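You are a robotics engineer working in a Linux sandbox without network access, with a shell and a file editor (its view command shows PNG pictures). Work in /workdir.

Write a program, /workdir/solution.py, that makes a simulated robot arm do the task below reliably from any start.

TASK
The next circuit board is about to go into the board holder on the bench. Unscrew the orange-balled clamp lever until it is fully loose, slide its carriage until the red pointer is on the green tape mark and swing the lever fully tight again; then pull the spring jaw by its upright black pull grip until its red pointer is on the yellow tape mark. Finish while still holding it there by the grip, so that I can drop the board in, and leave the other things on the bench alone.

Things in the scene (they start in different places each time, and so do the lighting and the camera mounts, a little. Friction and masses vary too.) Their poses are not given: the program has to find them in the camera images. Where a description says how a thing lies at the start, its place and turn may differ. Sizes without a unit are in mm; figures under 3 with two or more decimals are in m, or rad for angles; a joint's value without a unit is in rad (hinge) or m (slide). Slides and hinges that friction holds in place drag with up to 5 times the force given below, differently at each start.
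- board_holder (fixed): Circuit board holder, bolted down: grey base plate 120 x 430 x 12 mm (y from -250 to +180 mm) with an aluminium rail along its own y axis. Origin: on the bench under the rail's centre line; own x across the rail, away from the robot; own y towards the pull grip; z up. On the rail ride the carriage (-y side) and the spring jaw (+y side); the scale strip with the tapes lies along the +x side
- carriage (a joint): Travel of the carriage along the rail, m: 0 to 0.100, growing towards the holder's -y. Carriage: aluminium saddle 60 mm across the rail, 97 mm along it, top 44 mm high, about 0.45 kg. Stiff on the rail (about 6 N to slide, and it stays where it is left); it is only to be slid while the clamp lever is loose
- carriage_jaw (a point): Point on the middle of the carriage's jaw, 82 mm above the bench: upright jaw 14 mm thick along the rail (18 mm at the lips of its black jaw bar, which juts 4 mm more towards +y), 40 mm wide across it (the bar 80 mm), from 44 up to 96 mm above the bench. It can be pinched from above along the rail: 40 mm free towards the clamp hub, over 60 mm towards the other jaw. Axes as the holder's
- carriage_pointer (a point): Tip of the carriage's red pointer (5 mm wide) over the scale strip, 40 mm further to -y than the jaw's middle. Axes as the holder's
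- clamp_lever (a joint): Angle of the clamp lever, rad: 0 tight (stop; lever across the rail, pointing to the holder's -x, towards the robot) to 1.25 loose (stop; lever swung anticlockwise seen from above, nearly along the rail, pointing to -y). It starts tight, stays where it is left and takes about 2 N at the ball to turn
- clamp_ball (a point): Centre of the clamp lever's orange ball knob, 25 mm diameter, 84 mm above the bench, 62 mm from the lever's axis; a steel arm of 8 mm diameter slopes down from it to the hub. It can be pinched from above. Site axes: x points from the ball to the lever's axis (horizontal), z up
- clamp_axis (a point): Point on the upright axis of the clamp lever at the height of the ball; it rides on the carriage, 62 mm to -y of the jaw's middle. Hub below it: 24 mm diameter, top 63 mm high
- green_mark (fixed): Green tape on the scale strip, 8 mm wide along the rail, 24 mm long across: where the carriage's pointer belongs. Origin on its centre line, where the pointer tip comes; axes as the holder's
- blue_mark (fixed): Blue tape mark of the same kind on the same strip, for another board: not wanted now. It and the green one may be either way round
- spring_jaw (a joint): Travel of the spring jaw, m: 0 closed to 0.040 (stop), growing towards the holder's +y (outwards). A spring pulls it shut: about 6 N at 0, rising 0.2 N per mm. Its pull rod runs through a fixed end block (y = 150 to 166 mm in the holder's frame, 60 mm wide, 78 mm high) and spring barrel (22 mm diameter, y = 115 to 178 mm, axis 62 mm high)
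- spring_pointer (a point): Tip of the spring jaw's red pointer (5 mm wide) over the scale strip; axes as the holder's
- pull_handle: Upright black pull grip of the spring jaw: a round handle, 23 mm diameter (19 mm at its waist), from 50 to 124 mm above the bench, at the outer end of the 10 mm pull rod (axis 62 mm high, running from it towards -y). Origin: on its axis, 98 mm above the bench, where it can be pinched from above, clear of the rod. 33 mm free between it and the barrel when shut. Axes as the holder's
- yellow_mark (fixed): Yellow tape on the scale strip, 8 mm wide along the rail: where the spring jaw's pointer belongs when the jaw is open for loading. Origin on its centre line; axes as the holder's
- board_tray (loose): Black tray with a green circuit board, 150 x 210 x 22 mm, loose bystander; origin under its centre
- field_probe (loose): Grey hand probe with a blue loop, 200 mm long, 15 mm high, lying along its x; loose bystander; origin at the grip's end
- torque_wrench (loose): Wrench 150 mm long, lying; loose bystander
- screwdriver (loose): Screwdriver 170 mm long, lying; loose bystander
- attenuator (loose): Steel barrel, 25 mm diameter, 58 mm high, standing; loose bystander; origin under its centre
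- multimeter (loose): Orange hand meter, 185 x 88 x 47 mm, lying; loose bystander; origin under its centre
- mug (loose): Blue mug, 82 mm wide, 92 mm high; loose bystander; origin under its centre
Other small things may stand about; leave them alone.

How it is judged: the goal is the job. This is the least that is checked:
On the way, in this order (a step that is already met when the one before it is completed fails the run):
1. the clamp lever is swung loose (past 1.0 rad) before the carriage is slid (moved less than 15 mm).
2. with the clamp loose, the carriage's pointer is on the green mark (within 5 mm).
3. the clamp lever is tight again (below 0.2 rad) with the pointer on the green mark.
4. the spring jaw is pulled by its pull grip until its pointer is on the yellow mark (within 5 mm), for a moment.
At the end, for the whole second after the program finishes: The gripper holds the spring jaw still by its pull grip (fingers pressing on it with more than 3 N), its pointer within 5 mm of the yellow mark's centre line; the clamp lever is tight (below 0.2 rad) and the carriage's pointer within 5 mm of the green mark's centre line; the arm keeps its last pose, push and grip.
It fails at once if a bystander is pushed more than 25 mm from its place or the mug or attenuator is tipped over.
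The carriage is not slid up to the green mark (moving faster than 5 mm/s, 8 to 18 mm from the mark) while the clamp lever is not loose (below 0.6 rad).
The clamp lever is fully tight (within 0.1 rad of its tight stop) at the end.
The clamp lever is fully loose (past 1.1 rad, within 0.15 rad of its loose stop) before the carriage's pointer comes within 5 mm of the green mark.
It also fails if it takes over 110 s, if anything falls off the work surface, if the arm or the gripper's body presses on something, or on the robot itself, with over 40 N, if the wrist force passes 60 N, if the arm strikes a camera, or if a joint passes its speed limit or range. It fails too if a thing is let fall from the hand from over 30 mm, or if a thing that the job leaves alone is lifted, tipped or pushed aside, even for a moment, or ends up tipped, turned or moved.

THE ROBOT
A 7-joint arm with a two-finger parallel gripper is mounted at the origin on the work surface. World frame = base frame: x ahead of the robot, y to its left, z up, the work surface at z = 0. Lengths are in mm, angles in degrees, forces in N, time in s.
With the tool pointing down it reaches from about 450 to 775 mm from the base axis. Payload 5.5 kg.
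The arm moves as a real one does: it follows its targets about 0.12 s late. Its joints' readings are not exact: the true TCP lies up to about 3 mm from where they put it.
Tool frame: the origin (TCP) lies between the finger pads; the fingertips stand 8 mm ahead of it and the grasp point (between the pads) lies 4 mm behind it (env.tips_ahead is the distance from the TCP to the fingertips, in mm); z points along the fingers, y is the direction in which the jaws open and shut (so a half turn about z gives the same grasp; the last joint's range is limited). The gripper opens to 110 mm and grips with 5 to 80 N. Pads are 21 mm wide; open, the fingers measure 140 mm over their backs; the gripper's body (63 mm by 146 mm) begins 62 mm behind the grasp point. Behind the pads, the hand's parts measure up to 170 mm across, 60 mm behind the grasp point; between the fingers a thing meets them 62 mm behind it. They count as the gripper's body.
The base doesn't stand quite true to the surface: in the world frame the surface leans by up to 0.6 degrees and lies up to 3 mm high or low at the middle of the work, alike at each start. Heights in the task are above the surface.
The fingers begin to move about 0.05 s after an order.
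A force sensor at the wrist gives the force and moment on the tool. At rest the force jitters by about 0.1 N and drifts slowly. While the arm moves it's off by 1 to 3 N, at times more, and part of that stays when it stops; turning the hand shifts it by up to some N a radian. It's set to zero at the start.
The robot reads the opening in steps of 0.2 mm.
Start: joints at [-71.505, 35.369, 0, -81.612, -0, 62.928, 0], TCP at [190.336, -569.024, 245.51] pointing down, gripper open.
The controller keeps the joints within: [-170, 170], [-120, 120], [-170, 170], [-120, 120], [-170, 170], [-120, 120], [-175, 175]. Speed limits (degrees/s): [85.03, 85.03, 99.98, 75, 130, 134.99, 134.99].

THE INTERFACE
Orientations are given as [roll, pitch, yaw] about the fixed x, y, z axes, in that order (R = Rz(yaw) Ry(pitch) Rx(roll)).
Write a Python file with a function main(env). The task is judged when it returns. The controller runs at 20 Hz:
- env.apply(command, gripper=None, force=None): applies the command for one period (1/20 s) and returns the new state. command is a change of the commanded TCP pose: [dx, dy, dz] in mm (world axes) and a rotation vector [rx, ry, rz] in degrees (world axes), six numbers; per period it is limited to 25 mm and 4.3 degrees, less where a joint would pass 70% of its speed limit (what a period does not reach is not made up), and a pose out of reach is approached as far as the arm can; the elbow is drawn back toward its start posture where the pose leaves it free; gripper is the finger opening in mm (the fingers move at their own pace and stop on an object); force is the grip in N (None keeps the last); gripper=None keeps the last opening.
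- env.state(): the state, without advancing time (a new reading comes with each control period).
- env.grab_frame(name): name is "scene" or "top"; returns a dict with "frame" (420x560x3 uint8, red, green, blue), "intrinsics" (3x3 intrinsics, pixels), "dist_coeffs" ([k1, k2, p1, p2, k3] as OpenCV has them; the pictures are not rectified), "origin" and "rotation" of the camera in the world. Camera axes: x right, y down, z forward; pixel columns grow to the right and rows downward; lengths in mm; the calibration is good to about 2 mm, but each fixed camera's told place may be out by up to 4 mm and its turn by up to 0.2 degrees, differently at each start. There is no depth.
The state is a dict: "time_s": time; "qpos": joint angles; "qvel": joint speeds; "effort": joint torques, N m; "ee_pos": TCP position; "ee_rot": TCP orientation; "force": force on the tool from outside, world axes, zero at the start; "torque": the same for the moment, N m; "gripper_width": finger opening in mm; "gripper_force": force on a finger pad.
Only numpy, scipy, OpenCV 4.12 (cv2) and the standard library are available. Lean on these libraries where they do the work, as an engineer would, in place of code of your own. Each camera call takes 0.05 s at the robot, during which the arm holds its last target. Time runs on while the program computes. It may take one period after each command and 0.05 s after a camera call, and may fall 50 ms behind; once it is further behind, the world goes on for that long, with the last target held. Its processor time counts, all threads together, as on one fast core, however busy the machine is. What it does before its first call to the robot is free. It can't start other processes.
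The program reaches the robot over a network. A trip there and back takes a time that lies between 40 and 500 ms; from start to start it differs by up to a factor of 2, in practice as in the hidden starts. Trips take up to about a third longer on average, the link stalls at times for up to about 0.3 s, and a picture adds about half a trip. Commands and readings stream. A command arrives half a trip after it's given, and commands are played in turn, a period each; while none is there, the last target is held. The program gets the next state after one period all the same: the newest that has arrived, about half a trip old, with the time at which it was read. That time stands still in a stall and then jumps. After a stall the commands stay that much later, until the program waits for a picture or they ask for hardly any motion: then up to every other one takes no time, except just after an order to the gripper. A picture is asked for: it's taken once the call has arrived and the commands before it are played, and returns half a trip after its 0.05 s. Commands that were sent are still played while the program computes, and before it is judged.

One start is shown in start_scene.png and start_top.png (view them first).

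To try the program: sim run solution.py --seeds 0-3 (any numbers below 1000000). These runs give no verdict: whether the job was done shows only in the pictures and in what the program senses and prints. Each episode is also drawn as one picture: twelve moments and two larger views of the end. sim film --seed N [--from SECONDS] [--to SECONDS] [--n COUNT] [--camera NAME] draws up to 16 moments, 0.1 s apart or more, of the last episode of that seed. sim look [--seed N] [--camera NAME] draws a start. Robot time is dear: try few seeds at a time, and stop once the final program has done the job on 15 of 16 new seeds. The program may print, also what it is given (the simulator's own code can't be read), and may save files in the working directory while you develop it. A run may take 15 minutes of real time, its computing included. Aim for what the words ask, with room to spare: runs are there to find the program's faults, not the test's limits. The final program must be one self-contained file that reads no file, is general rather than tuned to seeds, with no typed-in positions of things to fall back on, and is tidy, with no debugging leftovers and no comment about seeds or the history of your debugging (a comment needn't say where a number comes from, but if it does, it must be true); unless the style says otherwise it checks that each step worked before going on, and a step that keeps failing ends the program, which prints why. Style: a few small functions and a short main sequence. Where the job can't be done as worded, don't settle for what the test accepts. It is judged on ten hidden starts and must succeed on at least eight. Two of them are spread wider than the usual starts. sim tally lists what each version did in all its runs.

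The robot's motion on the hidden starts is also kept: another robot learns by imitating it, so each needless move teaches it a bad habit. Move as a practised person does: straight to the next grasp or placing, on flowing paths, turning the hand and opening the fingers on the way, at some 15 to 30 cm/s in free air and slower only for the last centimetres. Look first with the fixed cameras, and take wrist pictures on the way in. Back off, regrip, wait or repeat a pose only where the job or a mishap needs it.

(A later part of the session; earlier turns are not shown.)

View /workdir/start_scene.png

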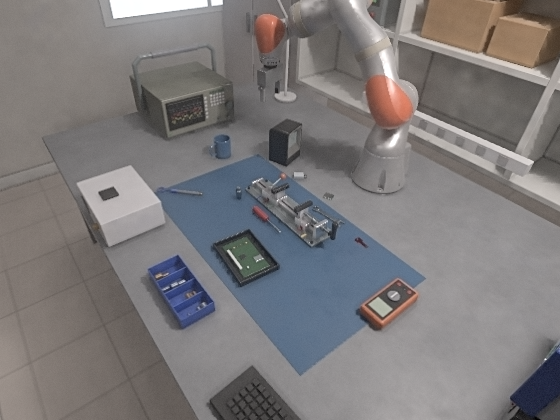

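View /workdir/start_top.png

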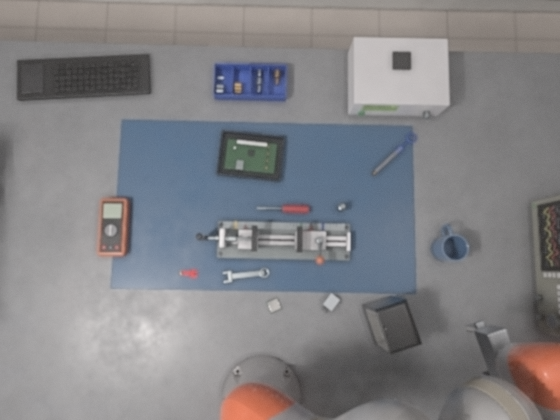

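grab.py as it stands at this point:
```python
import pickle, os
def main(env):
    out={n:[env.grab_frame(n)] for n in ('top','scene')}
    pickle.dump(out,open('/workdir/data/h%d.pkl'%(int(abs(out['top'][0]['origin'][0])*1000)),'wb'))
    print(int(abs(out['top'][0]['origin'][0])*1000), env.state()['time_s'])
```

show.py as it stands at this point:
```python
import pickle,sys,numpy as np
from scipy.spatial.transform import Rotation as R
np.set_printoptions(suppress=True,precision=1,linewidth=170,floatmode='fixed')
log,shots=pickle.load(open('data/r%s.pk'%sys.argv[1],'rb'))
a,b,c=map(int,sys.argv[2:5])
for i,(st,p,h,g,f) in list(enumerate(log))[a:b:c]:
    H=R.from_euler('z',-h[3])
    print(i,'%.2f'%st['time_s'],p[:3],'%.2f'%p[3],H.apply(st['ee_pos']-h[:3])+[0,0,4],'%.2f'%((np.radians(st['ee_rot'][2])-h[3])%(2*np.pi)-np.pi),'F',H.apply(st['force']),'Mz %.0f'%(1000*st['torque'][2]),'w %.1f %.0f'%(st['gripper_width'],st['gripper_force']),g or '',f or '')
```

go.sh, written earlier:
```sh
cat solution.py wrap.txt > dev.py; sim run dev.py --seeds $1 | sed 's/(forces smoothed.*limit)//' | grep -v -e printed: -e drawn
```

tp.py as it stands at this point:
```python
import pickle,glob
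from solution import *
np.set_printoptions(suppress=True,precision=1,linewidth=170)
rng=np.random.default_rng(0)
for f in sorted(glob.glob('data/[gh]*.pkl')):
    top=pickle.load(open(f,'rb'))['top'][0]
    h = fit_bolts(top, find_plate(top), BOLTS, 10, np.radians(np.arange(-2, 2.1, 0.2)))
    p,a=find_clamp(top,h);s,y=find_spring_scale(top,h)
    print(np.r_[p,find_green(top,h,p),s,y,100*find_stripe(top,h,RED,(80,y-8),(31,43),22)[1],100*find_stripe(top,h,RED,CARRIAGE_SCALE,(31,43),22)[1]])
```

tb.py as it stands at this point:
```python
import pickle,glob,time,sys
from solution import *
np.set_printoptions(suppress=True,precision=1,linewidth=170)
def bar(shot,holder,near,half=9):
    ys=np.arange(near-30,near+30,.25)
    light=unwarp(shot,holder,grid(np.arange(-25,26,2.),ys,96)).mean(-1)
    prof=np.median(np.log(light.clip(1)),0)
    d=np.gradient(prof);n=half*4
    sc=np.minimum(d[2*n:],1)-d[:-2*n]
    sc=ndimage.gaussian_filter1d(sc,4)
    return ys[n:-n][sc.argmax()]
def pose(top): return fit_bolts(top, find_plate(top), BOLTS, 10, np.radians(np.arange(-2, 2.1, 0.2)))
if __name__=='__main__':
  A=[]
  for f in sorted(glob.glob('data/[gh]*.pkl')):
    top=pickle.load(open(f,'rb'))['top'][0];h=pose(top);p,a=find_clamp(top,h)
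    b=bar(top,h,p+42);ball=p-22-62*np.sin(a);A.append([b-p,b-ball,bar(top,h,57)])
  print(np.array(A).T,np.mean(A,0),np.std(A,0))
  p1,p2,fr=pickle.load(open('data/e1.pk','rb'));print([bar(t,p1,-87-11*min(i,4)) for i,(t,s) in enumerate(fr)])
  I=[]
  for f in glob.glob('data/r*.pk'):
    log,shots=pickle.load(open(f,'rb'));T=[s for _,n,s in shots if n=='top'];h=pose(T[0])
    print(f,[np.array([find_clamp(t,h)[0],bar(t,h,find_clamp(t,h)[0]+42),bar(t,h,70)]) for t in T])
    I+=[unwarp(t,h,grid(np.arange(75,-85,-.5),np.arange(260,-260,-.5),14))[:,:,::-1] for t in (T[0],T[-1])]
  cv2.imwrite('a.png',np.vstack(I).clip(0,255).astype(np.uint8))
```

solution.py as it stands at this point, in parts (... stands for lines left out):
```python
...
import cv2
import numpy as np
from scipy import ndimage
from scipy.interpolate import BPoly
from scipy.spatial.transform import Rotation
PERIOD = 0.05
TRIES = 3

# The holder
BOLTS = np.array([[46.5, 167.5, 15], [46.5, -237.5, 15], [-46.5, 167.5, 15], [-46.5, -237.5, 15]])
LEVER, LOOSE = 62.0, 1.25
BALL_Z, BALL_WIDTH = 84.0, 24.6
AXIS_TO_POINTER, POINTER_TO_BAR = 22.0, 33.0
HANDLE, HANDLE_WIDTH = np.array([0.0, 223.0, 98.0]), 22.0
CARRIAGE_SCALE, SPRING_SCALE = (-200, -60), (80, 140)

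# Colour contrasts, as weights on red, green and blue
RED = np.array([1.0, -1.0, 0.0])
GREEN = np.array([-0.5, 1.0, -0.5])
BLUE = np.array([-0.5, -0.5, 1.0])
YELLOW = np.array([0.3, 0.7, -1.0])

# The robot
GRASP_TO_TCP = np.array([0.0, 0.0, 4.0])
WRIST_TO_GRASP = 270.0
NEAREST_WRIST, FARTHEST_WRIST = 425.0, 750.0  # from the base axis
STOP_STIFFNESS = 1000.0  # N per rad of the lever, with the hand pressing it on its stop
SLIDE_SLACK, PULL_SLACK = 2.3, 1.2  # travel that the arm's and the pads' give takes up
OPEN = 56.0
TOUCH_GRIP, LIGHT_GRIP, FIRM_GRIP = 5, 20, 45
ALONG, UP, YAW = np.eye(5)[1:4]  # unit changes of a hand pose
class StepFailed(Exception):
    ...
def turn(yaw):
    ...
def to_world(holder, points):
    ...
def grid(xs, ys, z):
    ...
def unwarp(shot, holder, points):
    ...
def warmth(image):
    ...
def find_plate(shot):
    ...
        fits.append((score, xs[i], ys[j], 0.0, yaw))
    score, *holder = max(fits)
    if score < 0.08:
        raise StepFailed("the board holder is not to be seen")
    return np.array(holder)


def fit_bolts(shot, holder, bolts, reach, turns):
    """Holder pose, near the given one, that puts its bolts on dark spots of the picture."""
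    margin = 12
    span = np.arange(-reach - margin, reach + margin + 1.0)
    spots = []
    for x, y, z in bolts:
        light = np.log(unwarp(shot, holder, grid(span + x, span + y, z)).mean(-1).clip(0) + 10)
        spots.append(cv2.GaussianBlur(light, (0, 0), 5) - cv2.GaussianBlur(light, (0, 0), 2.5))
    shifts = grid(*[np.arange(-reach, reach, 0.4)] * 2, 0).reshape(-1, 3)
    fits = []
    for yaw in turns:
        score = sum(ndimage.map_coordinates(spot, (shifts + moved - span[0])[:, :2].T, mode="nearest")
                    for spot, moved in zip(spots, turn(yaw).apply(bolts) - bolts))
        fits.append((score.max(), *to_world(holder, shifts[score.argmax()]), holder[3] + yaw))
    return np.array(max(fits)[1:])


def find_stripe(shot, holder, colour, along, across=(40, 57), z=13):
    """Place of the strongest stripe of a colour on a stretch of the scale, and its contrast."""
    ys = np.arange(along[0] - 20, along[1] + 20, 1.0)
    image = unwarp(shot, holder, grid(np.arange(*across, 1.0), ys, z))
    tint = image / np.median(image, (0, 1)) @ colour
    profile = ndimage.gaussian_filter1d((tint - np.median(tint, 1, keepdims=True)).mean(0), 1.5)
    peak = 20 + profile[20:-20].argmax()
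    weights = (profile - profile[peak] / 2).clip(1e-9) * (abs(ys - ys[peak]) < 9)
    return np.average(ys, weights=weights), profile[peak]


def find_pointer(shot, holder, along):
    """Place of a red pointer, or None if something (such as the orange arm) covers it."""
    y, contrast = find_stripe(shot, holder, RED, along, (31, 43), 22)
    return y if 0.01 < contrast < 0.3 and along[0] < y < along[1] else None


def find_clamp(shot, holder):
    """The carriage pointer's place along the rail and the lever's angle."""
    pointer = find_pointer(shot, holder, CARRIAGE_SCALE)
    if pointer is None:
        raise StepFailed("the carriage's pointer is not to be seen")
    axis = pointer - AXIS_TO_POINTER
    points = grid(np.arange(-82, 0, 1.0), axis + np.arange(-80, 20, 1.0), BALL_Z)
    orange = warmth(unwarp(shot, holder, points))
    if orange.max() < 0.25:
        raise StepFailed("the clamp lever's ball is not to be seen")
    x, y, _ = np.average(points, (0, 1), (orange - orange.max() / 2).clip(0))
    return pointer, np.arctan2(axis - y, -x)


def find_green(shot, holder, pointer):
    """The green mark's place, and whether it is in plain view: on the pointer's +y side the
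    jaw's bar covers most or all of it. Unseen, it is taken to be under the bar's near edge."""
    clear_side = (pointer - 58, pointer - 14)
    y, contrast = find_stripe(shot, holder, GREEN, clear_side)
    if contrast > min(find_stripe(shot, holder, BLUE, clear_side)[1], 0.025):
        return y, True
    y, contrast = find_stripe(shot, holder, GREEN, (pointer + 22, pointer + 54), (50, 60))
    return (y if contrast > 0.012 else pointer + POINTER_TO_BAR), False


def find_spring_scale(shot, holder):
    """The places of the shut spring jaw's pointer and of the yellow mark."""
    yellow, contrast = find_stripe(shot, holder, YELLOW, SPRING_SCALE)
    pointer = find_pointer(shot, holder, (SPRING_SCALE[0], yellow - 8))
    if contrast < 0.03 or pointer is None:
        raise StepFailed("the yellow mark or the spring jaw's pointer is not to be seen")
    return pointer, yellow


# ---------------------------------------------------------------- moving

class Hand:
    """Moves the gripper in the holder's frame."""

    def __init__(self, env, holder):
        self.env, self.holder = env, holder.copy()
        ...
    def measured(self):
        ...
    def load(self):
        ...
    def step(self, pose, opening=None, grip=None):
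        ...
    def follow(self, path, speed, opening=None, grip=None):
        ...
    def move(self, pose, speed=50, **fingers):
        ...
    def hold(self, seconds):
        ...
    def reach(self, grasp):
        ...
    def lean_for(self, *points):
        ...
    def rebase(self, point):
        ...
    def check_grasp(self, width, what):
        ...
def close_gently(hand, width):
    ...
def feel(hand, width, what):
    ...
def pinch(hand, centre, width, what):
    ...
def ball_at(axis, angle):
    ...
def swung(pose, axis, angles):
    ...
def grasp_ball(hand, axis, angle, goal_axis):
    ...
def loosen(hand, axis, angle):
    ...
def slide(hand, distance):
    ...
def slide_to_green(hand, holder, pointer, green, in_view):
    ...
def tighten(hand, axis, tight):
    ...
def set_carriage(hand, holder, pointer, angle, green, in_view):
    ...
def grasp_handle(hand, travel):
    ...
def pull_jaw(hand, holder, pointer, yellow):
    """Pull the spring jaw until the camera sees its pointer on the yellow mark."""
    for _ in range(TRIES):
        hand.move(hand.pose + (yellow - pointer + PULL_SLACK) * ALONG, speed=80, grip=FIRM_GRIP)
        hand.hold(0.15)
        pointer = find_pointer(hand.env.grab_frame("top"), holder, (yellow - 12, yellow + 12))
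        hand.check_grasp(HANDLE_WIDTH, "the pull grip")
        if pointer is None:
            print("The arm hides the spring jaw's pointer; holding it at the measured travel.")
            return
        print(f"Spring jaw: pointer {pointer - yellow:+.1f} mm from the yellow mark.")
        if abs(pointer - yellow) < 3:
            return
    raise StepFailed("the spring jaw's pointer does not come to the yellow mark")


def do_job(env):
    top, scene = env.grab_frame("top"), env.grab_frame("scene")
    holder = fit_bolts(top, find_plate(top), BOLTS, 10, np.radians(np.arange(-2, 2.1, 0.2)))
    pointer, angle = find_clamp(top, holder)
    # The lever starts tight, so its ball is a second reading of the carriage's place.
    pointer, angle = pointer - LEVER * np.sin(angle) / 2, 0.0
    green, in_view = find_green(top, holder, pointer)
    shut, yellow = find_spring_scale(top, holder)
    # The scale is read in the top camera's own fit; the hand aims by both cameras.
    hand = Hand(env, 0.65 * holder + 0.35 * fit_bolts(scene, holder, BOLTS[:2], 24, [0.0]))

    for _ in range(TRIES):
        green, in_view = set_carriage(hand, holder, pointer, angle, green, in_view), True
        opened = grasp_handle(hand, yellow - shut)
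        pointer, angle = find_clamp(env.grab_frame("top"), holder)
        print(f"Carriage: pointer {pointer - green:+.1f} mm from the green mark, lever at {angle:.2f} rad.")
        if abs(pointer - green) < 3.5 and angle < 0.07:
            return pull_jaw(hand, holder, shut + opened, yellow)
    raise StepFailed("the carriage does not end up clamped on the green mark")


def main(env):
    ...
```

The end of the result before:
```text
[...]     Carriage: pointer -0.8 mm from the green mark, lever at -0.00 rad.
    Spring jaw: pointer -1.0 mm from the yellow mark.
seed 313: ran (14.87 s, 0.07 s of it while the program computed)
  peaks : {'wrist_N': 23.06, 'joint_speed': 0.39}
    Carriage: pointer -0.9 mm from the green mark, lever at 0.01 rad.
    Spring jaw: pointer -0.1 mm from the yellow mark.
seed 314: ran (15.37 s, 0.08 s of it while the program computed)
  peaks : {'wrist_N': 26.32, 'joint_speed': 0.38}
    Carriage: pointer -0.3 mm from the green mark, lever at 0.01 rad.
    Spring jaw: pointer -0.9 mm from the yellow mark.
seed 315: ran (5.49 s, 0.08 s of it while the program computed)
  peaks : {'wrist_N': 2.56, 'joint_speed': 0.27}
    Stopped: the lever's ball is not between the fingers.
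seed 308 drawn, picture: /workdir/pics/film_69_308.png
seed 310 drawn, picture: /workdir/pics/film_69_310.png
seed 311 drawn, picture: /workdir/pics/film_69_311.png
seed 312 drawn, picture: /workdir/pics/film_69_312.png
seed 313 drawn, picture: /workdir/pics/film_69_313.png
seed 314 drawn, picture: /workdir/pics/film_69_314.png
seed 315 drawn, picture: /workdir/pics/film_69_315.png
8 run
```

```bash
cd /workdir; sim run grab.py --seeds 309; sim run grab.py --seeds 315; python3 - <<'E'
from tb import *
import os
I=[]
for f in sorted(glob.glob('data/h*.pkl'),key=os.path.getmtime)[-2:]:
    d=pickle.load(open(f,'rb'));top,sc=d['top'][0],d['scene'][0];c=find_plate(top);h=pose(top);s=fit_bolts(sc,h,BOLTS[:2],24,[0.])
    y=find_stripe(top,h,YELLOW,SPRING_SCALE)
    print(f,c,h,np.degrees(h[3]-c[3]),s-h,find_clamp(top,h),y,find_stripe(top,h,RED,(80,y[0]-8),(31,43),22))
    G=grid(np.arange(110,-110,-.6),np.arange(270,-290,-.6),14)
    I.append(np.hstack([unwarp(top,h,G),unwarp(sc,h,G)])[:,:,::-1])
cv2.imwrite('a.png',np.vstack(I).clip(0,255).astype(np.uint8))
E
```

View /workdir/a.png

```text
seed 309: ran (1.73 s)
  peaks (forces smoothed over 0.04 s; joint_speed as a share of its limit): {'wrist_N': 0.03, 'joint_speed': 0.0}
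  printed:
    375202 0.3833
1 run
seed 315: ran (1.74 s)
  peaks (forces smoothed over 0.04 s; joint_speed as a share of its limit): {'wrist_N': 0.03, 'joint_speed': 0.0}
  printed:
    397357 0.3833
1 run
data/h375202.pkl [470.  -90.    0.    0.1] [469.4 -87.2   0.    0.1] 0.6000000000000001 [-6.5  1.1  0.   0. ] (np.float64(-124.80570188628691), np.float64(-0.007616585883697995)) (np.float64(111.09893567983403), np.float64(0.14197842871996316)) (np.float64(107.54897676491366), np.float64(0.019861258643735783))
data/h397357.pkl [ 565.  -100.     0.     0.2] [554.  -96.2   0.    0.2] -1.7999999999999994 [4.2 8.5 0.  0. ] (np.float64(-129.75186879883302), np.float64(0.12722727384565383)) (np.float64(115.2770979904842), np.float64(0.11210303802290224)) (np.float64(89.96699881041549), np.float64(0.03498219835619638))
```

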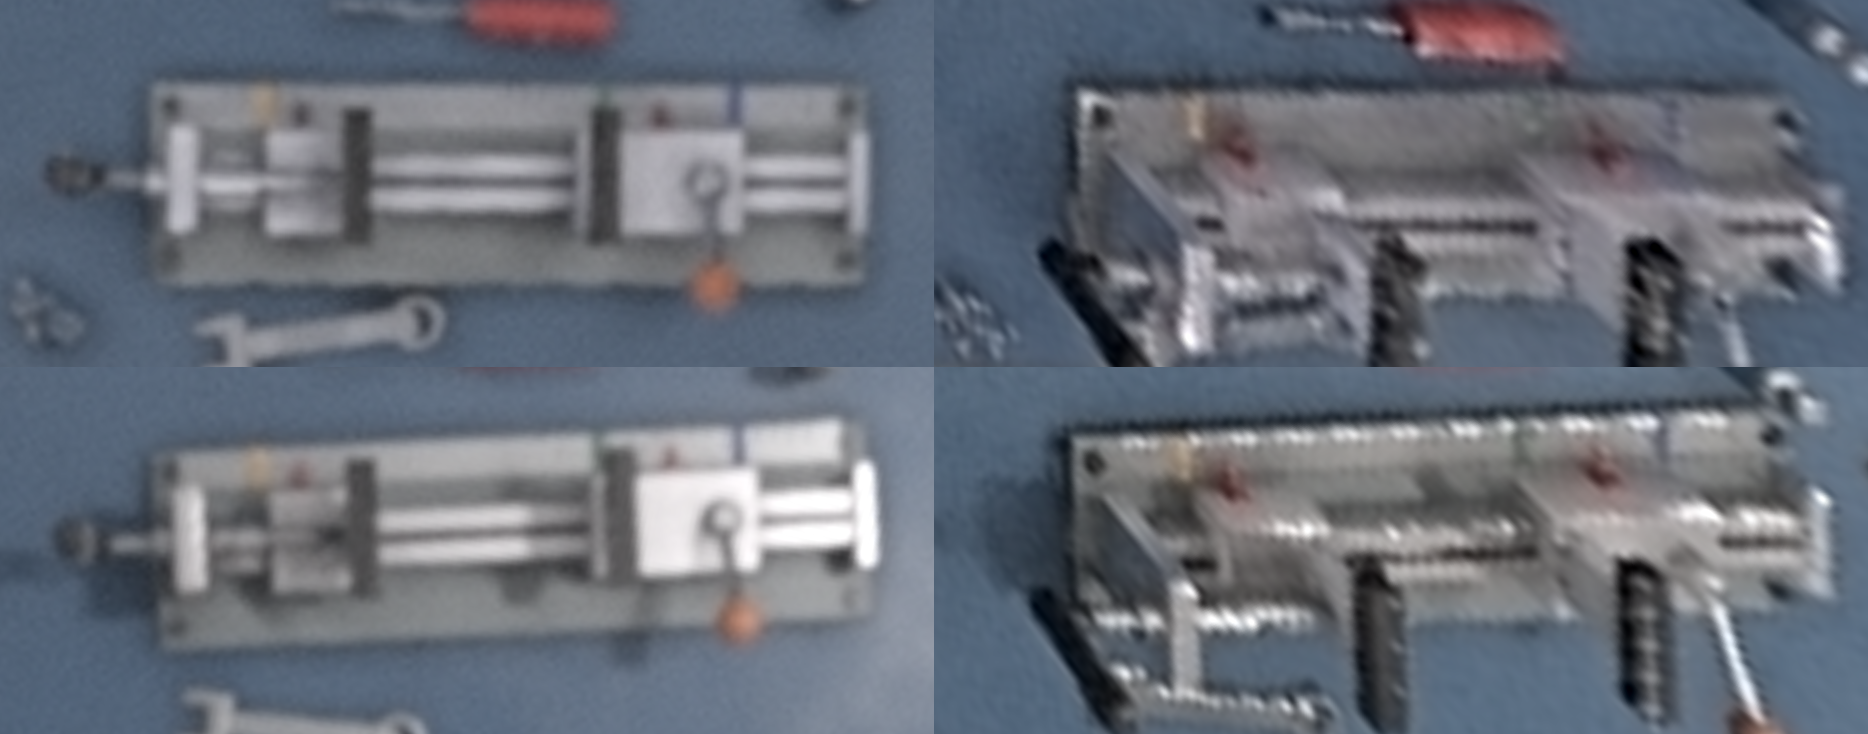

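```bash
cd /workdir; cp solution.py v_prev.py; python3 - <<'E'
s=open('solution.py').read()
def rep(a,b):
    global s
    assert s.count(a)==1,a
    s=s.replace(a,b)
a=s.index("def fit_bolts");b=s.index("def find_stripe")
s=s[:a]+'''def fit_edges(shot, holder):
    """Refine the holder's turn and its place across the rail by the plate's long edges."""
    xs, ys = np.arange(-90, 91, 1.0), np.arange(-240, 171, 5.0)
    grey = np.clip(warmth(unwarp(shot, holder, grid(xs, ys, 12))), -0.35, 0)
    slope = ndimage.gaussian_filter1d(grey, 2, axis=0, order=1)
    shifts, yaws = np.meshgrid(np.arange(-8, 8, 0.25), np.radians(np.arange(-3, 3, 0.1)))
    middle = shifts[..., None] - yaws[..., None] * ys - xs[0]
    columns = np.broadcast_to(np.arange(len(ys)), middle.shape)
    near, far = (ndimage.map_coordinates(slope, [middle + x, columns], order=1) for x in (-60, 60))
    best = (near - far).sum(-1).argmax()
    return np.r_[to_world(holder, [shifts.flat[best], 0, 0]), holder[3] + yaws.flat[best]]


def fit_bolts(shot, holder, bolts, across, along):
    """Shift the holder, by up to `across` and `along`, to put its bolts on dark spots."""
    margin = 12
    xs, ys = (np.arange(-reach - margin, reach + margin + 0.1, 0.5) for reach in (across, along))
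    score = 0
    for x, y, z in bolts:
        light = np.log(unwarp(shot, holder, grid(xs + x, ys + y, z)).mean(-1).clip(0) + 10)
        score += cv2.GaussianBlur(light, (0, 0), 10) - cv2.GaussianBlur(light, (0, 0), 5)
    score[(abs(xs) > across)[:, None] | (abs(ys) > along)] = -np.inf
    i, j = np.unravel_index(score.argmax(), score.shape)
    return np.r_[to_world(holder, [xs[i], ys[j], 0]), holder[3]]


'''+s[b:]
rep("fit_bolts(top, find_plate(top), BOLTS, 10, np.radians(np.arange(-2, 2.1, 0.2)))","fit_bolts(top, fit_edges(top, find_plate(top)), BOLTS, 1, 8)")
rep("BOLTS[:2], 24, [0.0])","BOLTS[:2], 22, 22)")
a=s.index("def find_clamp");b=s.index("def find_green")
s=s[:a]+'''def find_clamp(shot, holder):
    """The carriage pointer's place along the rail and the lever's angle."""
    points = grid(np.arange(-82, 0, 1.0), np.arange(-270, -80, 1.0), BALL_Z)
    orange = warmth(unwarp(shot, holder, points))
    if orange.max() < 0.25:
        raise StepFailed("the clamp lever's ball is not to be seen")
    x, y, _ = np.average(points, (0, 1), (orange - orange.max() / 2).clip(0))
    lever_sine = np.sqrt(max(1 - (x / LEVER) ** 2, 0))
    pointer = find_pointer(shot, holder, y + AXIS_TO_POINTER + np.array([-6, LEVER * lever_sine + 12]))
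    if pointer is None:  # too dark to show its colour: go by the ball, which shows only a wide angle
        pointer = y + AXIS_TO_POINTER + (LEVER * lever_sine if lever_sine > 0.35 else 0)
    return pointer, np.arctan2(pointer - AXIS_TO_POINTER - y, -x)


'''+s[b:]
a=s.index("def find_spring_scale");b=s.index("# ---------------------------------------------------------------- moving")
s=s[:a]+'''def find_yellow(shot, holder):
    y, contrast = find_stripe(shot, holder, YELLOW, (SHUT_POINTER, SHUT_POINTER + 45))
    if contrast < 0.03:
        raise StepFailed("the yellow mark is not to be seen")
    return y


'''+s[b:]
rep("CARRIAGE_SCALE, SPRING_SCALE = (-200, -60), (80, 140)","SHUT_POINTER = 89.7  # the spring jaw's pointer along the rail, with the jaw on its stop")
rep("shut, yellow = find_spring_scale(top, holder)","yellow = find_yellow(top, holder)")
rep("yellow - shut)","yellow - SHUT_POINTER)");rep("shut + opened","SHUT_POINTER + opened")
rep("RED = np.array([1.0, -1.0, 0.0])","RED = np.array([1.0, -1.3, 0.3])  # blind to the yellow tape")
rep("or None if something (such as the orange arm) covers it","or None if it is too dark or the orange arm covers it")
rep("The arm hides the spring jaw's pointer; holding it at the measured travel.","Spring jaw: pointer not to be seen; holding it at the measured travel.")
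open('solution.py','w').write(s)
E
cat > tp.py <<'E'
import pickle,glob,time,v_prev as V
from solution import *
np.set_printoptions(suppress=True,precision=1,linewidth=190,floatmode='fixed')
S=[(d['top'][0],d['scene'][0],None) for d in (pickle.load(open(f,'rb')) for f in sorted(glob.glob('data/[gh]*.pkl')))]
for f in glob.glob('data/r*.pk'):
    sh=pickle.load(open(f,'rb'))[1];S.append((sh[0][2],sh[1][2],sh[-1][2]))
for top,sc,last in S:
    t=time.process_time();c=find_plate(top);e=fit_edges(top,c);h=fit_bolts(top,e,BOLTS,1,8);s=fit_bolts(sc,h,BOLTS[:2],22,22);t=time.process_time()-t
    o=V.fit_bolts(top,c,BOLTS,10,np.radians(np.arange(-2,2.1,.2)));so=V.fit_bolts(sc,o,BOLTS[:2],24,[0.])
    L=lambda a,b:np.r_[turn(-h[3]).apply((a-b)[:3])[:2],np.degrees(a-b)[3]]
    p,a=find_clamp(top,h);y=find_yellow(top,h)
    f=lambda v:np.nan if v is None else v
    print(L(h,o),L(h,e)[:2],L(s,so)[:2],np.r_[p,a*62,find_green(top,h,p),y],'q',np.r_[f(find_pointer(top,h,(80,100))),100*find_stripe(top,h,RED,(y-6,y+6),(31,43),22)[1]],'' if last is None else np.r_[find_clamp(last,h)[0],62*find_clamp(last,h)[1],f(find_pointer(last,h,(y-12,y+12)))-y],round(t,2))
E
python3 tp.py
```

```text
[ 0.2 -0.0  0.0] [ 0.0 -2.0] [0.1 0.1] [-128.4   -0.2 -173.3    1.0  113.4] q [88.7  0.3]  0.14
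[ 0.1 -0.1 -0.1] [0.0 3.5] [-0.1  0.0] [-132.5    0.8 -164.7    1.0  115.6] q [90.1  1.0]  0.12
[-0.1 -0.0  0.1] [-0.5  2.0] [0.2 0.3] [-130.4    0.5 -161.9    1.0  118.6] q [89.1  0.4]  0.12
[-0.1  0.2  0.1] [0.5 1.0] [-0.1  0.3] [-131.7    0.5 -172.6    1.0  118.8] q [90.0  1.1]  0.13
[ 0.2  0.1 -0.2] [-0.5 -3.5] [0.0 0.2] [-133.6    1.4 -166.4    1.0  116.5] q [90.1  0.5]  0.13
[-0.5 -0.1  0.2] [ 1.0 -0.5] [-0.2  0.0] [-136.1   -0.1 -166.1    1.0  121.3] q [89.7  0.2]  0.13
[0.3 0.4 0.2] [-1.0 -2.0] [-0.3 -0.2] [-125.4    0.2  -97.5    0.0  109.7] q [89.3  0.9]  0.12
[-0.2 -0.1  0.1] [-1.0 -0.5] [-0.2 -0.3] [-129.9   -0.9  -88.3    0.0  112.0] q [90.5  0.5]  0.12
[ 0.0 -0.3  0.0] [-0.0  4.5] [ 0.0 -0.3] [-132.5    0.4  -89.2    0.0  121.7] q [90.0  1.7]  0.12
[-0.1 -0.0 -0.1] [ 0.5 -2.0] [-0.1 -0.1] [-128.9    0.6  -94.1    0.0  121.0] q [89.7 -0.2]  0.13
[-0.2 -0.4  0.1] [0.0 0.0] [-0.1 -0.3] [-123.9   -0.2 -163.0    1.0  121.1] q [89.9  0.6]  0.12
[ 0.1  0.2 -0.3] [-0.0  3.0] [0.0 0.1] [-124.9   -0.0  -92.3    0.0  111.1] q [nan 1.1]  0.12
[ 0.2 -0.1 -0.2] [-0.5  1.5] [0.3 0.5] [-136.2    0.2 -162.0    1.0  114.3] q [89.2  0.4]  0.12
[ 0.1 -0.2  0.0] [-0.5  3.0] [-0.2 -0.0] [-132.1   -0.4  -91.8    0.0  121.0] q [88.9  0.7]  0.13
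[-0.1  0.1 -0.3] [-1.0  2.5] [1.0 0.2] [-132.0   -0.4  -97.3    0.0  119.2] q [89.5  0.5]  0.12
[-0.2 -0.1  0.0] [ 0.0 -0.5] [0.0 0.1] [-132.2   -0.3  -95.1    0.0  114.3] q [90.0  0.3]  0.12
[0.3 0.4 0.0] [0.0 2.0] [ 0.2 -0.1] [-128.9   -0.6  -91.8    0.0  118.5] q [89.7  0.9]  0.12
[ 0.3  0.1 -0.2] [-0.5  0.5] [-0.1  0.1] [-136.1    0.4  -95.7    0.0  115.2] q [90.4  0.6]  0.12
[-0.1 -0.1 -0.4] [-0.5 -0.5] [0.0 0.5] [-133.1    1.2 -160.4    1.0  119.9] q [89.4  0.4]  0.12
[ 7.2 -1.6  2.6] [-1.0  4.5] [ 6.2 -2.5] [-131.6    0.1  -90.1    0.0  114.6] q [89.7  0.9]  0.12
[-0.0 -0.1 -0.2] [-1.0 -0.5] [0.3 0.6] [-124.7    0.3  -92.1    0.0  119.8] q [90.0  0.5]  0.12
[ 0.3  0.1 -0.2] [ 0.5 -1.5] [-0.3 -0.2] [-130.3    1.5  -95.7    0.0  119.6] q [88.8  1.2]  0.12
[-0.5 -0.1  0.2] [ 1.0 -0.5] [-0.2  0.0] [-136.1   -0.1 -166.1    1.0  121.3] q [89.7  0.2] [-166.8    0.2   -1.3] 0.12
[-0.1 -0.0 -0.1] [ 0.5 -2.0] [-0.1 -0.1] [-128.9    0.6  -94.1    0.0  121.0] q [89.7 -0.2] [-93.6   0.1  -0.5] 0.12
[ 0.0 -0.3  0.0] [-0.0  4.5] [ 0.0 -0.3] [-132.5    0.4  -89.2    0.0  121.7] q [90.0  1.7] [-89.1   0.4  -0.9] 0.12
[ 0.8  0.2 -0.5] [-1.0  3.0] [-0.4  0.3] [-135.7    0.1 -170.5    1.0  110.1] q [90.7  1.2] [-173.1   -1.1   -0.8] 0.12
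[-0.1 -0.0  0.1] [-0.5  2.0] [0.2 0.3] [-130.4    0.5 -161.9    1.0  118.6] q [89.1  0.4] [-163.5   -0.1   -0.6] 0.12
[ 0.1 -0.1 -0.1] [0.0 3.5] [-0.1  0.0] [-132.5    0.8 -164.7    1.0  115.6] q [90.1  1.0] [-165.9    0.3   -1.8] 0.12
[ 0.2 -0.0  0.0] [ 0.0 -2.0] [0.1 0.1] [-128.4   -0.2 -173.3    1.0  113.4] q [88.7  0.3] [-173.6   -0.2   -2.3] 0.12
[-0.1  0.0  0.0] [-1.0  2.0] [-0.2 -0.1] [-133.4   -0.9 -160.8    1.0  110.5] q [89.9  0.8] [-161.5   -0.2   -0.4] 0.12
[ 0.1 -0.2  0.0] [-0.5  3.0] [-0.2 -0.0] [-132.1   -0.4  -91.8    0.0  121.0] q [88.9  0.7] [-92.4   0.1  -0.8] 0.12
[-0.1  0.1 -0.3] [-1.0  2.5] [1.0 0.2] [-132.0   -0.4  -97.3    0.0  119.2] q [89.5  0.5] [-92.6   0.9  -1.1] 0.12
[0.2 0.0 0.0] [0.5 2.0] [-0.0  0.0] [-120.9    1.5  -87.9    0.0  112.2] q [89.8  0.5] [-85.9   1.3  -0.7] 0.12
[-0.0 -0.1 -0.2] [-1.0 -0.5] [0.3 0.6] [-124.7    0.3  -92.1    0.0  119.8] q [90.0  0.5] [-88.3   1.4  -1.1] 0.12
[-0.1  0.2  0.1] [0.5 1.0] [-0.1  0.3] [-131.7    0.5 -172.6    1.0  118.8] q [90.0  1.1] [-173.0    0.1   -0.3] 0.12
[ 0.2  0.1 -0.2] [-0.5 -3.5] [0.0 0.2] [-133.6    1.4 -166.4    1.0  116.5] q [90.1  0.5] [-167.2    0.4   -1.3] 0.12
```

```bash
cd /workdir; for s in 309 315 400-407; do sim run solution.py --seeds $s | sed 's/(forces smoothed.*limit)//' | grep -v -e printed: -e drawn; done
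```

```text
seed 309: ran (14.07 s, 0.08 s of it while the program computed)
  peaks : {'wrist_N': 21.32, 'joint_speed': 0.39}
    Carriage: pointer +2.3 mm from the green mark, lever at 0.02 rad.
    Spring jaw: pointer -0.3 mm from the yellow mark.
1 run
seed 315: ran (14.97 s, 0.08 s of it while the program computed)
  peaks : {'wrist_N': 29.35, 'joint_speed': 0.36}
    Carriage: pointer +1.5 mm from the green mark, lever at 0.01 rad.
    Spring jaw: pointer -0.5 mm from the yellow mark.
1 run
seed 400: ran (14.74 s, 0.1 s of it while the program computed)
  peaks : {'wrist_N': 23.35, 'joint_speed': 0.41}
    Carriage: pointer +3.1 mm from the green mark, lever at 0.04 rad.
    Spring jaw: pointer -0.8 mm from the yellow mark.
seed 401: ran (14.95 s, 0.1 s of it while the program computed)
  peaks : {'wrist_N': 31.17, 'joint_speed': 0.38}
    Carriage: pointer +0.8 mm from the green mark, lever at 0.02 rad.
    Spring jaw: pointer -0.7 mm from the yellow mark.
seed 402: ran (15.94 s, 0.09 s of it while the program computed)
  peaks : {'wrist_N': 23.19, 'joint_speed': 0.49}
    Carriage: pointer +0.2 mm from the green mark, lever at 0.01 rad.
    Spring jaw: pointer -1.6 mm from the yellow mark.
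seed 403: ran (15.79 s, 0.1 s of it while the program computed)
  peaks : {'wrist_N': 33.92, 'joint_speed': 0.39}
    Carriage: pointer +1.3 mm from the green mark, lever at 0.00 rad.
    Spring jaw: pointer -0.6 mm from the yellow mark.
seed 404: ran (15.91 s, 0.09 s of it while the program computed)
  peaks : {'wrist_N': 18.89, 'joint_speed': 0.42}
    Carriage: pointer +1.8 mm from the green mark, lever at 0.03 rad.
    Spring jaw: pointer -0.4 mm from the yellow mark.
seed 405: ran (15.53 s, 0.09 s of it while the program computed)
  peaks : {'wrist_N': 27.36, 'joint_speed': 0.37}
    Carriage: pointer +1.5 mm from the green mark, lever at 0.01 rad.
    Spring jaw: pointer -0.2 mm from the yellow mark.
seed 406: ran (14.62 s, 0.09 s of it while the program computed)
  peaks : {'wrist_N': 30.14, 'joint_speed': 0.38}
    Carriage: pointer +2.2 mm from the green mark, lever at 0.02 rad.
    Spring jaw: pointer -0.3 mm from the yellow mark.
seed 407: ran (15.72 s, 0.1 s of it while the program computed)
  peaks : {'wrist_N': 32.11, 'joint_speed': 0.39}
    Carriage: pointer +0.4 mm from the green mark, lever at 0.01 rad.
    Spring jaw: pointer +0.0 mm from the yellow mark.
8 run
```

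```bash
cd /workdir; sh go.sh 400 | tee o.txt; k=$(awk '/ id /{print $2}' o.txt); python3 show.py $k 50 180 4; K=$k python3 - <<'E'
import os,pickle
from solution import *
from tb import bar
log,shots=pickle.load(open('data/r%s.pk'%os.environ['K'],'rb'));T=[s for _,n,s in shots if n=='top'];h=fit_bolts(T[0],fit_edges(T[0],find_plate(T[0])),BOLTS,1,8)
p=find_clamp(T[0],h);print(p,find_green(T[0],h,p[0]),find_clamp(T[-1],h),bar(T[0],h,p[0]+42),bar(T[-1],h,find_clamp(T[-1],h)[0]+42))
G=grid(np.arange(70,-80,-.3),np.arange(-40,-215,-.3),14)
row=np.hstack([unwarp(t,h,G)[:,:,::-1] for t in (T[0],T[1],T[-1])]);g=row.mean(-1,keepdims=True)
cv2.imwrite('a.png',(g+2*(row-g)).clip(0,255).astype(np.uint8))
E
```

View /workdir/a.png

```text
seed 400: ran (14.74 s, 0.1 s of it while the program computed)
  peaks : {'wrist_N': 23.35, 'joint_speed': 0.41}
    Carriage: pointer +3.1 mm from the green mark, lever at 0.04 rad.
    Spring jaw: pointer -0.8 mm from the yellow mark.
    id 380796
1 run
50 3.04 [ -62.1 -149.8  113.4] -0.00 [ -66.0 -154.5  147.6] -0.01 F [ 0.9  3.1 -0.4] Mz 40 w 55.9 0  
54 3.24 [ -61.9 -149.5   90.8] -0.00 [ -62.3 -149.8  111.4] -0.00 F [ 0.0  2.5 -2.0] Mz 39 w 55.9 0  
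58 3.44 [ -61.9 -149.5   84.0] 0.00 [ -62.0 -149.5   90.3] -0.00 F [ 0.1  2.6 -1.1] Mz 47 w 55.9 0 51.0 5
62 3.64 [ -61.9 -149.5   84.0] 0.00 [ -62.0 -149.5   84.2] -0.00 F [ 0.1  2.7 -0.1] Mz 49 w 50.6 0 41.0 5
66 3.84 [ -61.9 -149.5   84.0] 0.00 [ -61.9 -149.5   84.0] -0.00 F [0.0 2.5 0.1] Mz 36 w 40.7 0 31.0 5
70 4.04 [ -61.9 -149.5   84.0] 0.00 [ -61.9 -149.5   84.0] -0.00 F [0.2 2.4 0.2] Mz 31 w 30.7 0 21.0 5
74 4.24 [ -61.9 -149.5   84.0] 0.00 [ -62.0 -148.9   84.0] 0.00 F [-1.1 10.1  1.3] Mz 37 w 24.7 5 14.600000000000001 5
78 4.44 [ -60.4 -146.7   84.0] 0.00 [ -60.5 -146.4   83.9] 0.00 F [-1.2 10.1  1.4] Mz 25 w 24.7 5  
82 4.64 [ -60.0 -152.8   84.0] 0.11 [ -60.5 -146.3   84.0] 0.00 F [-0.8  8.9  0.4] Mz -43 w 24.0 20  
86 4.84 [ -57.6 -164.1   84.0] 0.30 [ -60.0 -153.4   84.0] 0.13 F [-4.1 10.4  3.6] Mz -144 w 24.0 20  
90 5.04 [ -53.1 -174.7   84.0] 0.49 [ -57.4 -164.6   84.0] 0.32 F [-5.3 10.3  5.7] Mz -133 w 24.0 20  
94 5.24 [ -46.6 -184.2   84.0] 0.68 [ -52.8 -175.2   84.1] 0.51 F [-7.8  8.3  5.5] Mz -130 w 24.0 20  
98 5.44 [ -38.5 -192.4   84.0] 0.87 [ -46.3 -184.7   84.1] 0.70 F [-8.1  8.3  5.7] Mz -132 w 24.0 20  
102 5.64 [ -29.0 -198.8   84.0] 1.06 [ -38.0 -192.8   84.2] 0.89 F [-8.7  6.6  4.4] Mz -129 w 24.0 20  
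106 5.84 [ -19.9 -202.9   84.0] 1.23 [ -28.4 -199.1   84.3] 1.08 F [-10.2   4.6   4.7] Mz -140 w 24.0 20  
110 6.04 [ -18.2 -203.4   84.0] 1.26 [ -20.4 -202.7   84.4] 1.22 F [-8.2  6.0  4.8] Mz -119 w 24.0 20  
114 6.24 [ -17.0 -203.8   84.0] 1.28 [ -18.7 -203.3   84.4] 1.26 F [-13.5   6.5   4.9] Mz -261 w 24.0 20  
118 6.44 [ -17.8 -203.5   84.0] 1.29 [ -18.3 -203.3   84.2] 1.28 F [-22.6  12.2   8.2] Mz -257 w 24.2 20  
122 6.64 [ -18.2 -196.6   84.0] 1.29 [ -18.7 -203.0   84.4] 1.28 F [-11.1   6.8   1.1] Mz -444 w 23.7 45  
126 6.84 [ -18.2 -188.5   84.0] 1.29 [ -18.8 -196.4   84.5] 1.28 F [-8.5 -8.6 -5.1] Mz -387 w 23.7 45  
130 7.27 [ -18.2 -185.7   84.0] 1.29 [ -18.7 -189.4   84.5] 1.28 F [-7.1 -8.0 -4.3] Mz -385 w 23.7 45  
134 7.47 [ -18.2 -173.8   84.0] 1.29 [ -18.8 -184.6   84.5] 1.28 F [-7.8 -9.9 -3.4] Mz -382 w 23.7 45  
138 7.67 [ -21.5 -170.9   84.0] 1.22 [ -18.8 -174.6   84.4] 1.28 F [-7.5 -8.0 -3.0] Mz -395 w 23.7 45  
142 7.87 [ -31.8 -166.4   84.0] 1.02 [ -23.0 -171.3   84.4] 1.20 F [-0.7 -8.7 -7.2] Mz 273 w 23.7 45  
146 8.07 [ -41.0 -160.0   84.0] 0.82 [ -32.9 -166.3   84.3] 1.00 F [-1.8 -2.1 -5.9] Mz 430 w 23.7 45  
150 8.27 [ -48.7 -152.0   84.0] 0.61 [ -42.0 -159.2   84.1] 0.80 F [-2.7  4.3 -5.4] Mz 676 w 23.7 45  
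154 8.47 [ -54.7 -142.5   84.0] 0.41 [ -49.6 -150.5   84.0] 0.59 F [-1.2  8.9 -5.9] Mz 944 w 23.7 45  
158 8.67 [ -58.7 -132.1   84.0] 0.20 [ -55.3 -140.9   83.9] 0.39 F [-0.5  8.1 -5.7] Mz 914 w 23.7 45  
162 8.87 [ -60.4 -121.5   84.0] -0.00 [ -59.1 -130.5   83.8] 0.18 F [-1.3  9.5 -4.1] Mz 1024 w 23.7 45  
166 9.07 [ -60.4 -119.1   84.0] -0.05 [ -60.7 -120.6   83.8] -0.01 F [-4.6 10.1 -1.0] Mz 1055 w 23.7 45  
170 9.27 [ -60.4 -119.0   92.8] -0.05 [ -60.9 -118.5   84.0] -0.05 F [ 0.5  2.4 -1.1] Mz 36 w 26.6 0  
174 9.47 [ -59.9 -115.8  124.6] -0.05 [ -60.5 -118.9   95.8] -0.05 F [ 0.7  2.7 -1.6] Mz 21 w 55.4 0  
178 9.67 [-53.4 -79.3 158.9] -0.04 [ -59.3 -112.8  128.9] -0.05 F [-0.7 -0.6  0.7] Mz 38 w 55.9 0  
(np.float64(-123.87147672387154), np.float64(-0.003248700804291565)) (np.float64(-97.08721341437268), False) (np.float64(-93.72218052645856), np.float64(0.04049704301185275)) -80.37147672387154 -50.47218052645856
```

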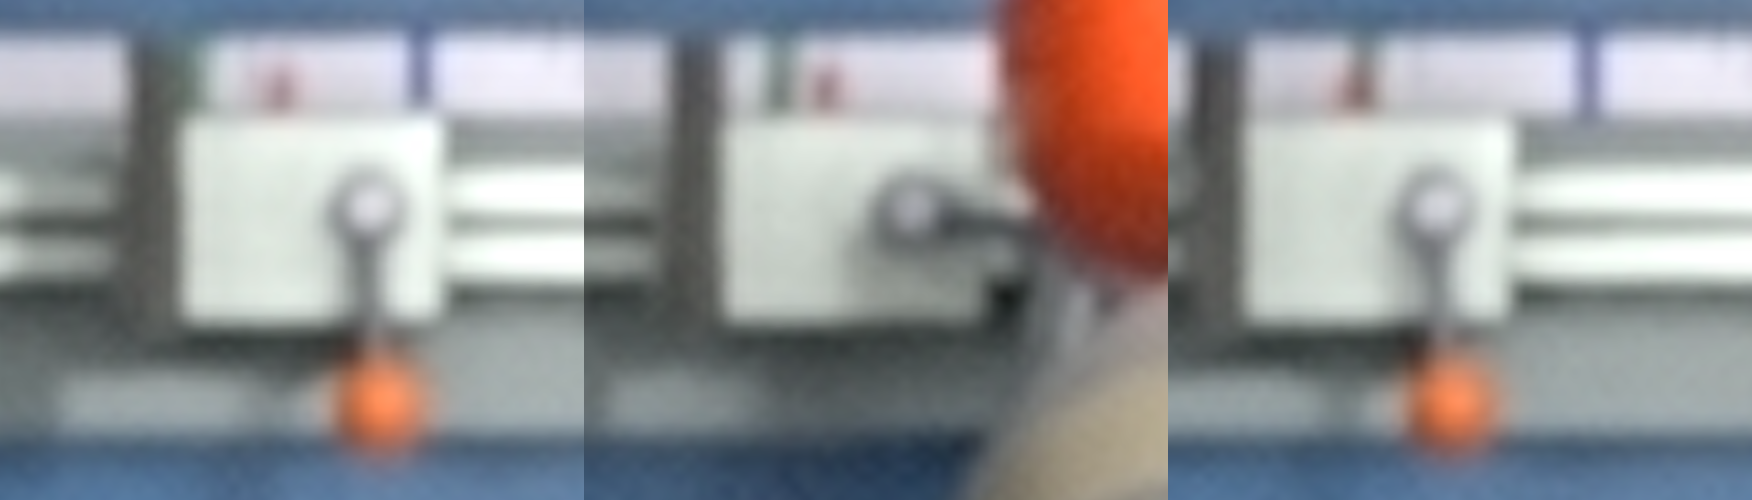

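```bash
cd /workdir; sim run solution.py --seeds 408-415 | sed 's/(forces smoothed.*limit)//' | grep -v -e printed: ; sim tally | tail -30
```

```text
seed 408: ran (15.36 s, 0.1 s of it while the program computed)
  peaks : {'wrist_N': 22.89, 'joint_speed': 0.4}
    Carriage: pointer -0.6 mm from the green mark, lever at 0.00 rad.
    Spring jaw: pointer -0.4 mm from the yellow mark.
seed 409: ran (14.93 s, 0.09 s of it while the program computed)
  peaks : {'wrist_N': 19.71, 'joint_speed': 0.42}
    Carriage: pointer -0.9 mm from the green mark, lever at 0.01 rad.
    Spring jaw: pointer -0.6 mm from the yellow mark.
seed 410: ran (15.34 s, 0.1 s of it while the program computed)
  peaks : {'wrist_N': 18.55, 'joint_speed': 0.44}
    Carriage: pointer +2.4 mm from the green mark, lever at 0.02 rad.
    Spring jaw: pointer -1.3 mm from the yellow mark.
seed 411: ran (15.18 s, 0.11 s of it while the program computed)
  peaks : {'wrist_N': 19.81, 'joint_speed': 0.41}
    Carriage: pointer -1.5 mm from the green mark, lever at 0.00 rad.
    Spring jaw: pointer -0.1 mm from the yellow mark.
seed 412: ran (15.0 s, 0.12 s of it while the program computed)
  peaks : {'wrist_N': 21.86, 'joint_speed': 0.4}
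    Carriage: pointer +0.1 mm from the green mark, lever at 0.01 rad.
    Spring jaw: pointer -1.0 mm from the yellow mark.
seed 413: ran (14.83 s, 0.1 s of it while the program computed)
  peaks : {'wrist_N': 23.68, 'joint_speed': 0.4}
    Carriage: pointer -1.4 mm from the green mark, lever at -0.01 rad.
    Spring jaw: pointer -0.8 mm from the yellow mark.
seed 414: ran (15.5 s, 0.1 s of it while the program computed)
  peaks : {'wrist_N': 25.06, 'joint_speed': 0.4}
    Carriage: pointer +3.0 mm from the green mark, lever at 0.05 rad.
    Spring jaw: pointer -0.2 mm from the yellow mark.
seed 415: ran (15.16 s, 0.09 s of it while the program computed)
  peaks : {'wrist_N': 33.96, 'joint_speed': 0.38}
    Carriage: pointer +0.9 mm from the green mark, lever at 0.00 rad.
    Spring jaw: pointer -0.9 mm from the yellow mark.
seed 408 drawn, picture: /workdir/pics/film_90_408.png
seed 409 drawn, picture: /workdir/pics/film_90_409.png
seed 410 drawn, picture: /workdir/pics/film_90_410.png
seed 411 drawn, picture: /workdir/pics/film_90_411.png
seed 412 drawn, picture: /workdir/pics/film_90_412.png
seed 413 drawn, picture: /workdir/pics/film_90_413.png
seed 414 drawn, picture: /workdir/pics/film_90_414.png
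seed 415 drawn, picture: /workdir/pics/film_90_415.png
8 run
versions 1-5: 27 runs
version 6, dev.py: 6 runs, on seeds 4-9; peak wrist force 41 N, highest fall 0 mm, largest shift of a thing to be left alone 0 mm
version 7, dev_lean.py: 1 runs, on seeds 0; peak wrist force 18 N, highest fall 0 mm, largest shift of a thing to be left alone 0 mm
version 8, dev_redo.py: 1 runs, on seeds 3; peak wrist force 30 N, highest fall 0 mm, largest shift of a thing to be left alone 0 mm
version 9, solution.py: 6 runs, on seeds 100-105; peak wrist force 35 N, highest fall 0 mm, largest shift of a thing to be left alone 0 mm
version 10, solution.py: 8 runs, on seeds 200-207; peak wrist force 64 N, highest fall 0 mm, largest shift of a thing to be left alone 0 mm
version 11, dev2.py: 1 runs, on seeds 207; peak wrist force 64 N, highest fall 0 mm, largest shift of a thing to be left alone 0 mm
version 12, dev.py: 3 runs, on seeds 203,205,207; peak wrist force 28 N, highest fall 0 mm, largest shift of a thing to be left alone 0 mm
version 13, dev.py: 1 runs, on seeds 203; peak wrist force 25 N, highest fall 0 mm, largest shift of a thing to be left alone 0 mm
version 14, solution.py: 16 runs, on seeds 300-315; peak wrist force 39 N, highest fall 0 mm, largest shift of a thing to be left alone 0 mm
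version 15, dev_lean.py: 1 runs, on seeds 18; peak wrist force 31 N, highest fall 0 mm, largest shift of a thing to be left alone 0 mm
version 16, solution.py as it stands: 18 runs, on seeds 309,315,400-415; peak wrist force 34 N, highest fall 0 mm, largest shift of a thing to be left alone 0 mm
version 17, dev.py: 1 runs, on seeds 400; peak wrist force 23 N, highest fall 0 mm, largest shift of a thing to be left alone 0 mm
```

```bash
cd /workdir; python3 - <<'E'
import cv2,glob,numpy as np,os
T=[]
for s in range(400,416):
    f=max(glob.glob('pics/film_*_%d.png'%s),key=os.path.getmtime);im=cv2.imread(f)[675:,:600].astype(np.float32)
    b=cv2.GaussianBlur(im,(0,0),1.5);o=b[...,2]-b[...,0]
    n,l,st,c=cv2.connectedComponentsWithStats((o>55).astype(np.uint8))
    k=[i for i in range(1,n) if 25<st[i,4]<130 and abs(st[i,2]-st[i,3])<3 and 200<c[i][1]<320 and 270<c[i][0]<430]
    x,y=(c[k[0]].astype(int) if k else (350,260))
    t=cv2.resize(im[y-62:y+14,x-110:x+30],None,fx=3.5,fy=3.5,interpolation=cv2.INTER_CUBIC);g=t.mean(-1,keepdims=True);T.append(g+2*(t-g))
cv2.imwrite('a.png',np.vstack([np.hstack(T[i:i+4]) for i in range(0,16,4)]).clip(0,255).astype(np.uint8))
E
mkdir -p scratch; mv base.py dev*.py e1.py edit.py grab.py lag.py p?.py show.py t[bgp].py v2.py v3.py v_prev.py view.py wrap*.txt go.sh o.txt b.png s.png t?.png data scratch/; rm -rf __pycache__; ls
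```

View /workdir/a.png

```text
a.png
pics
scratch
solution.py
start_scene.png
start_top.png
```

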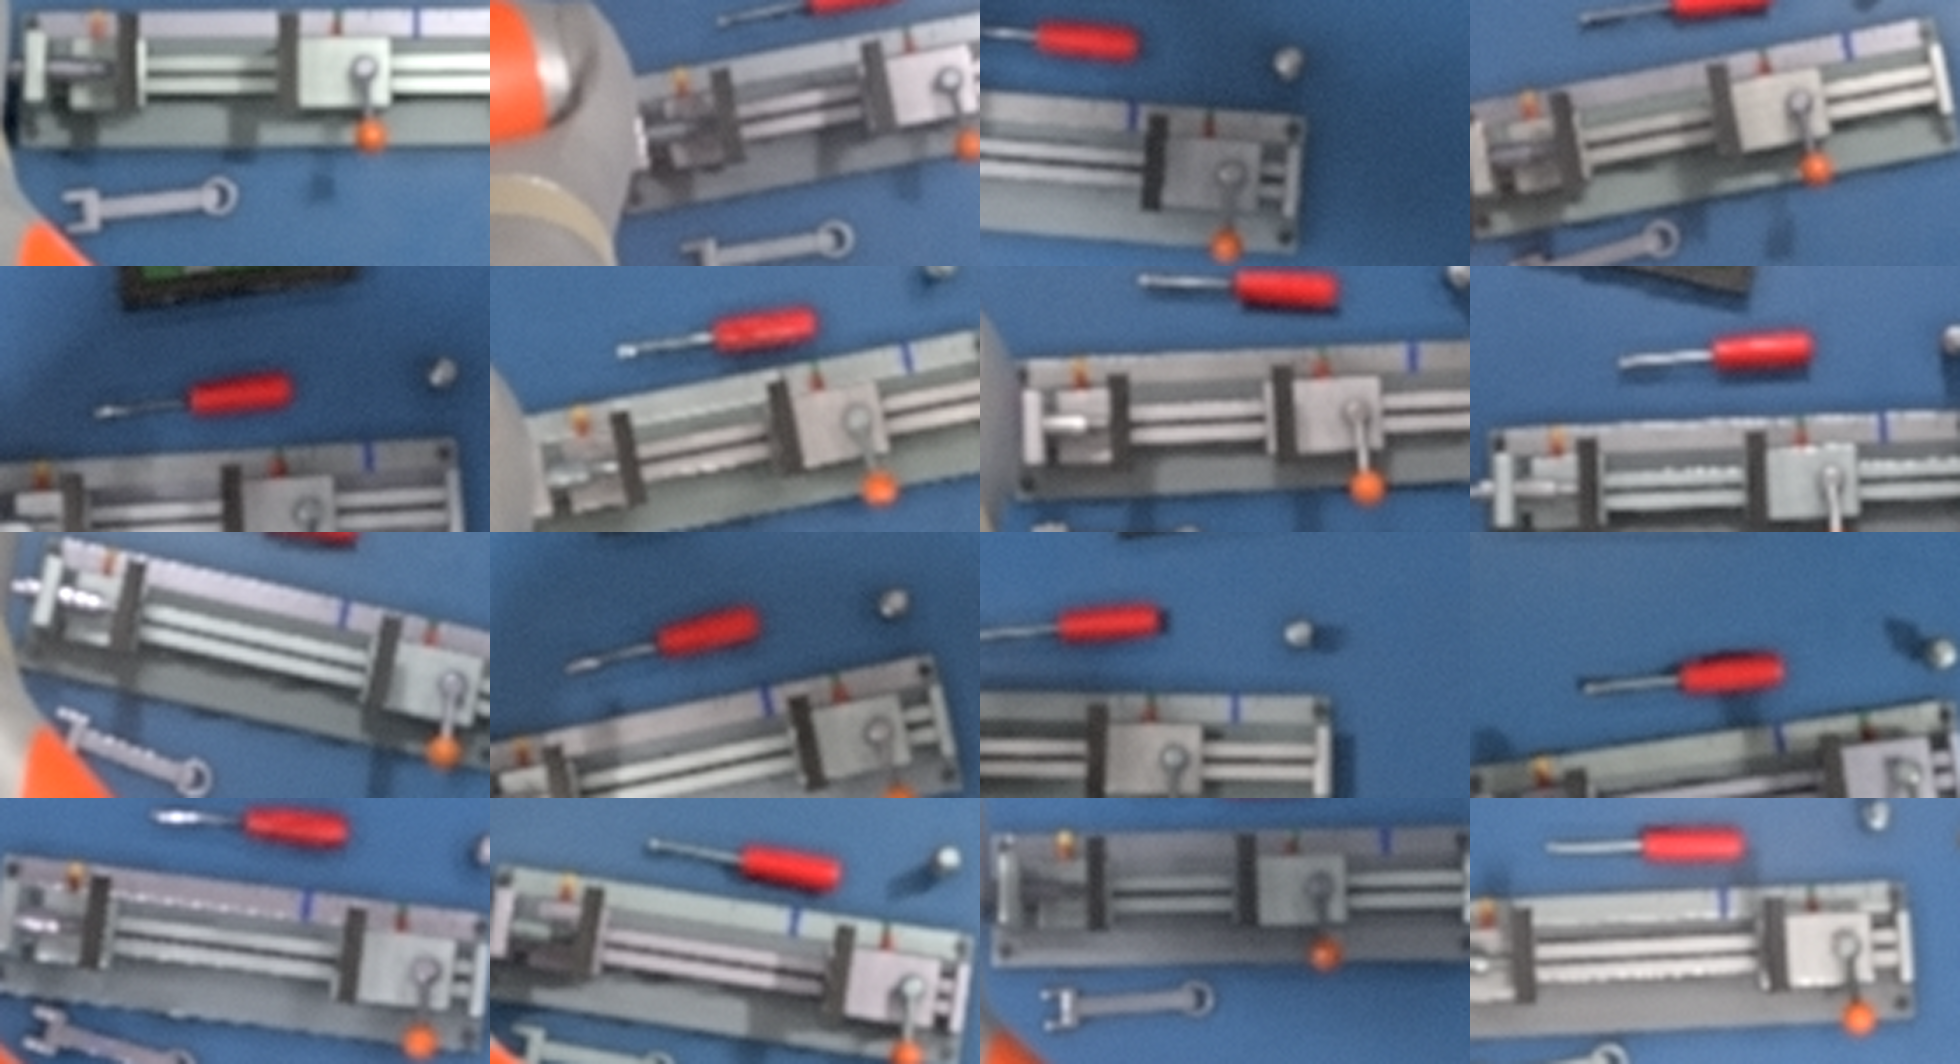

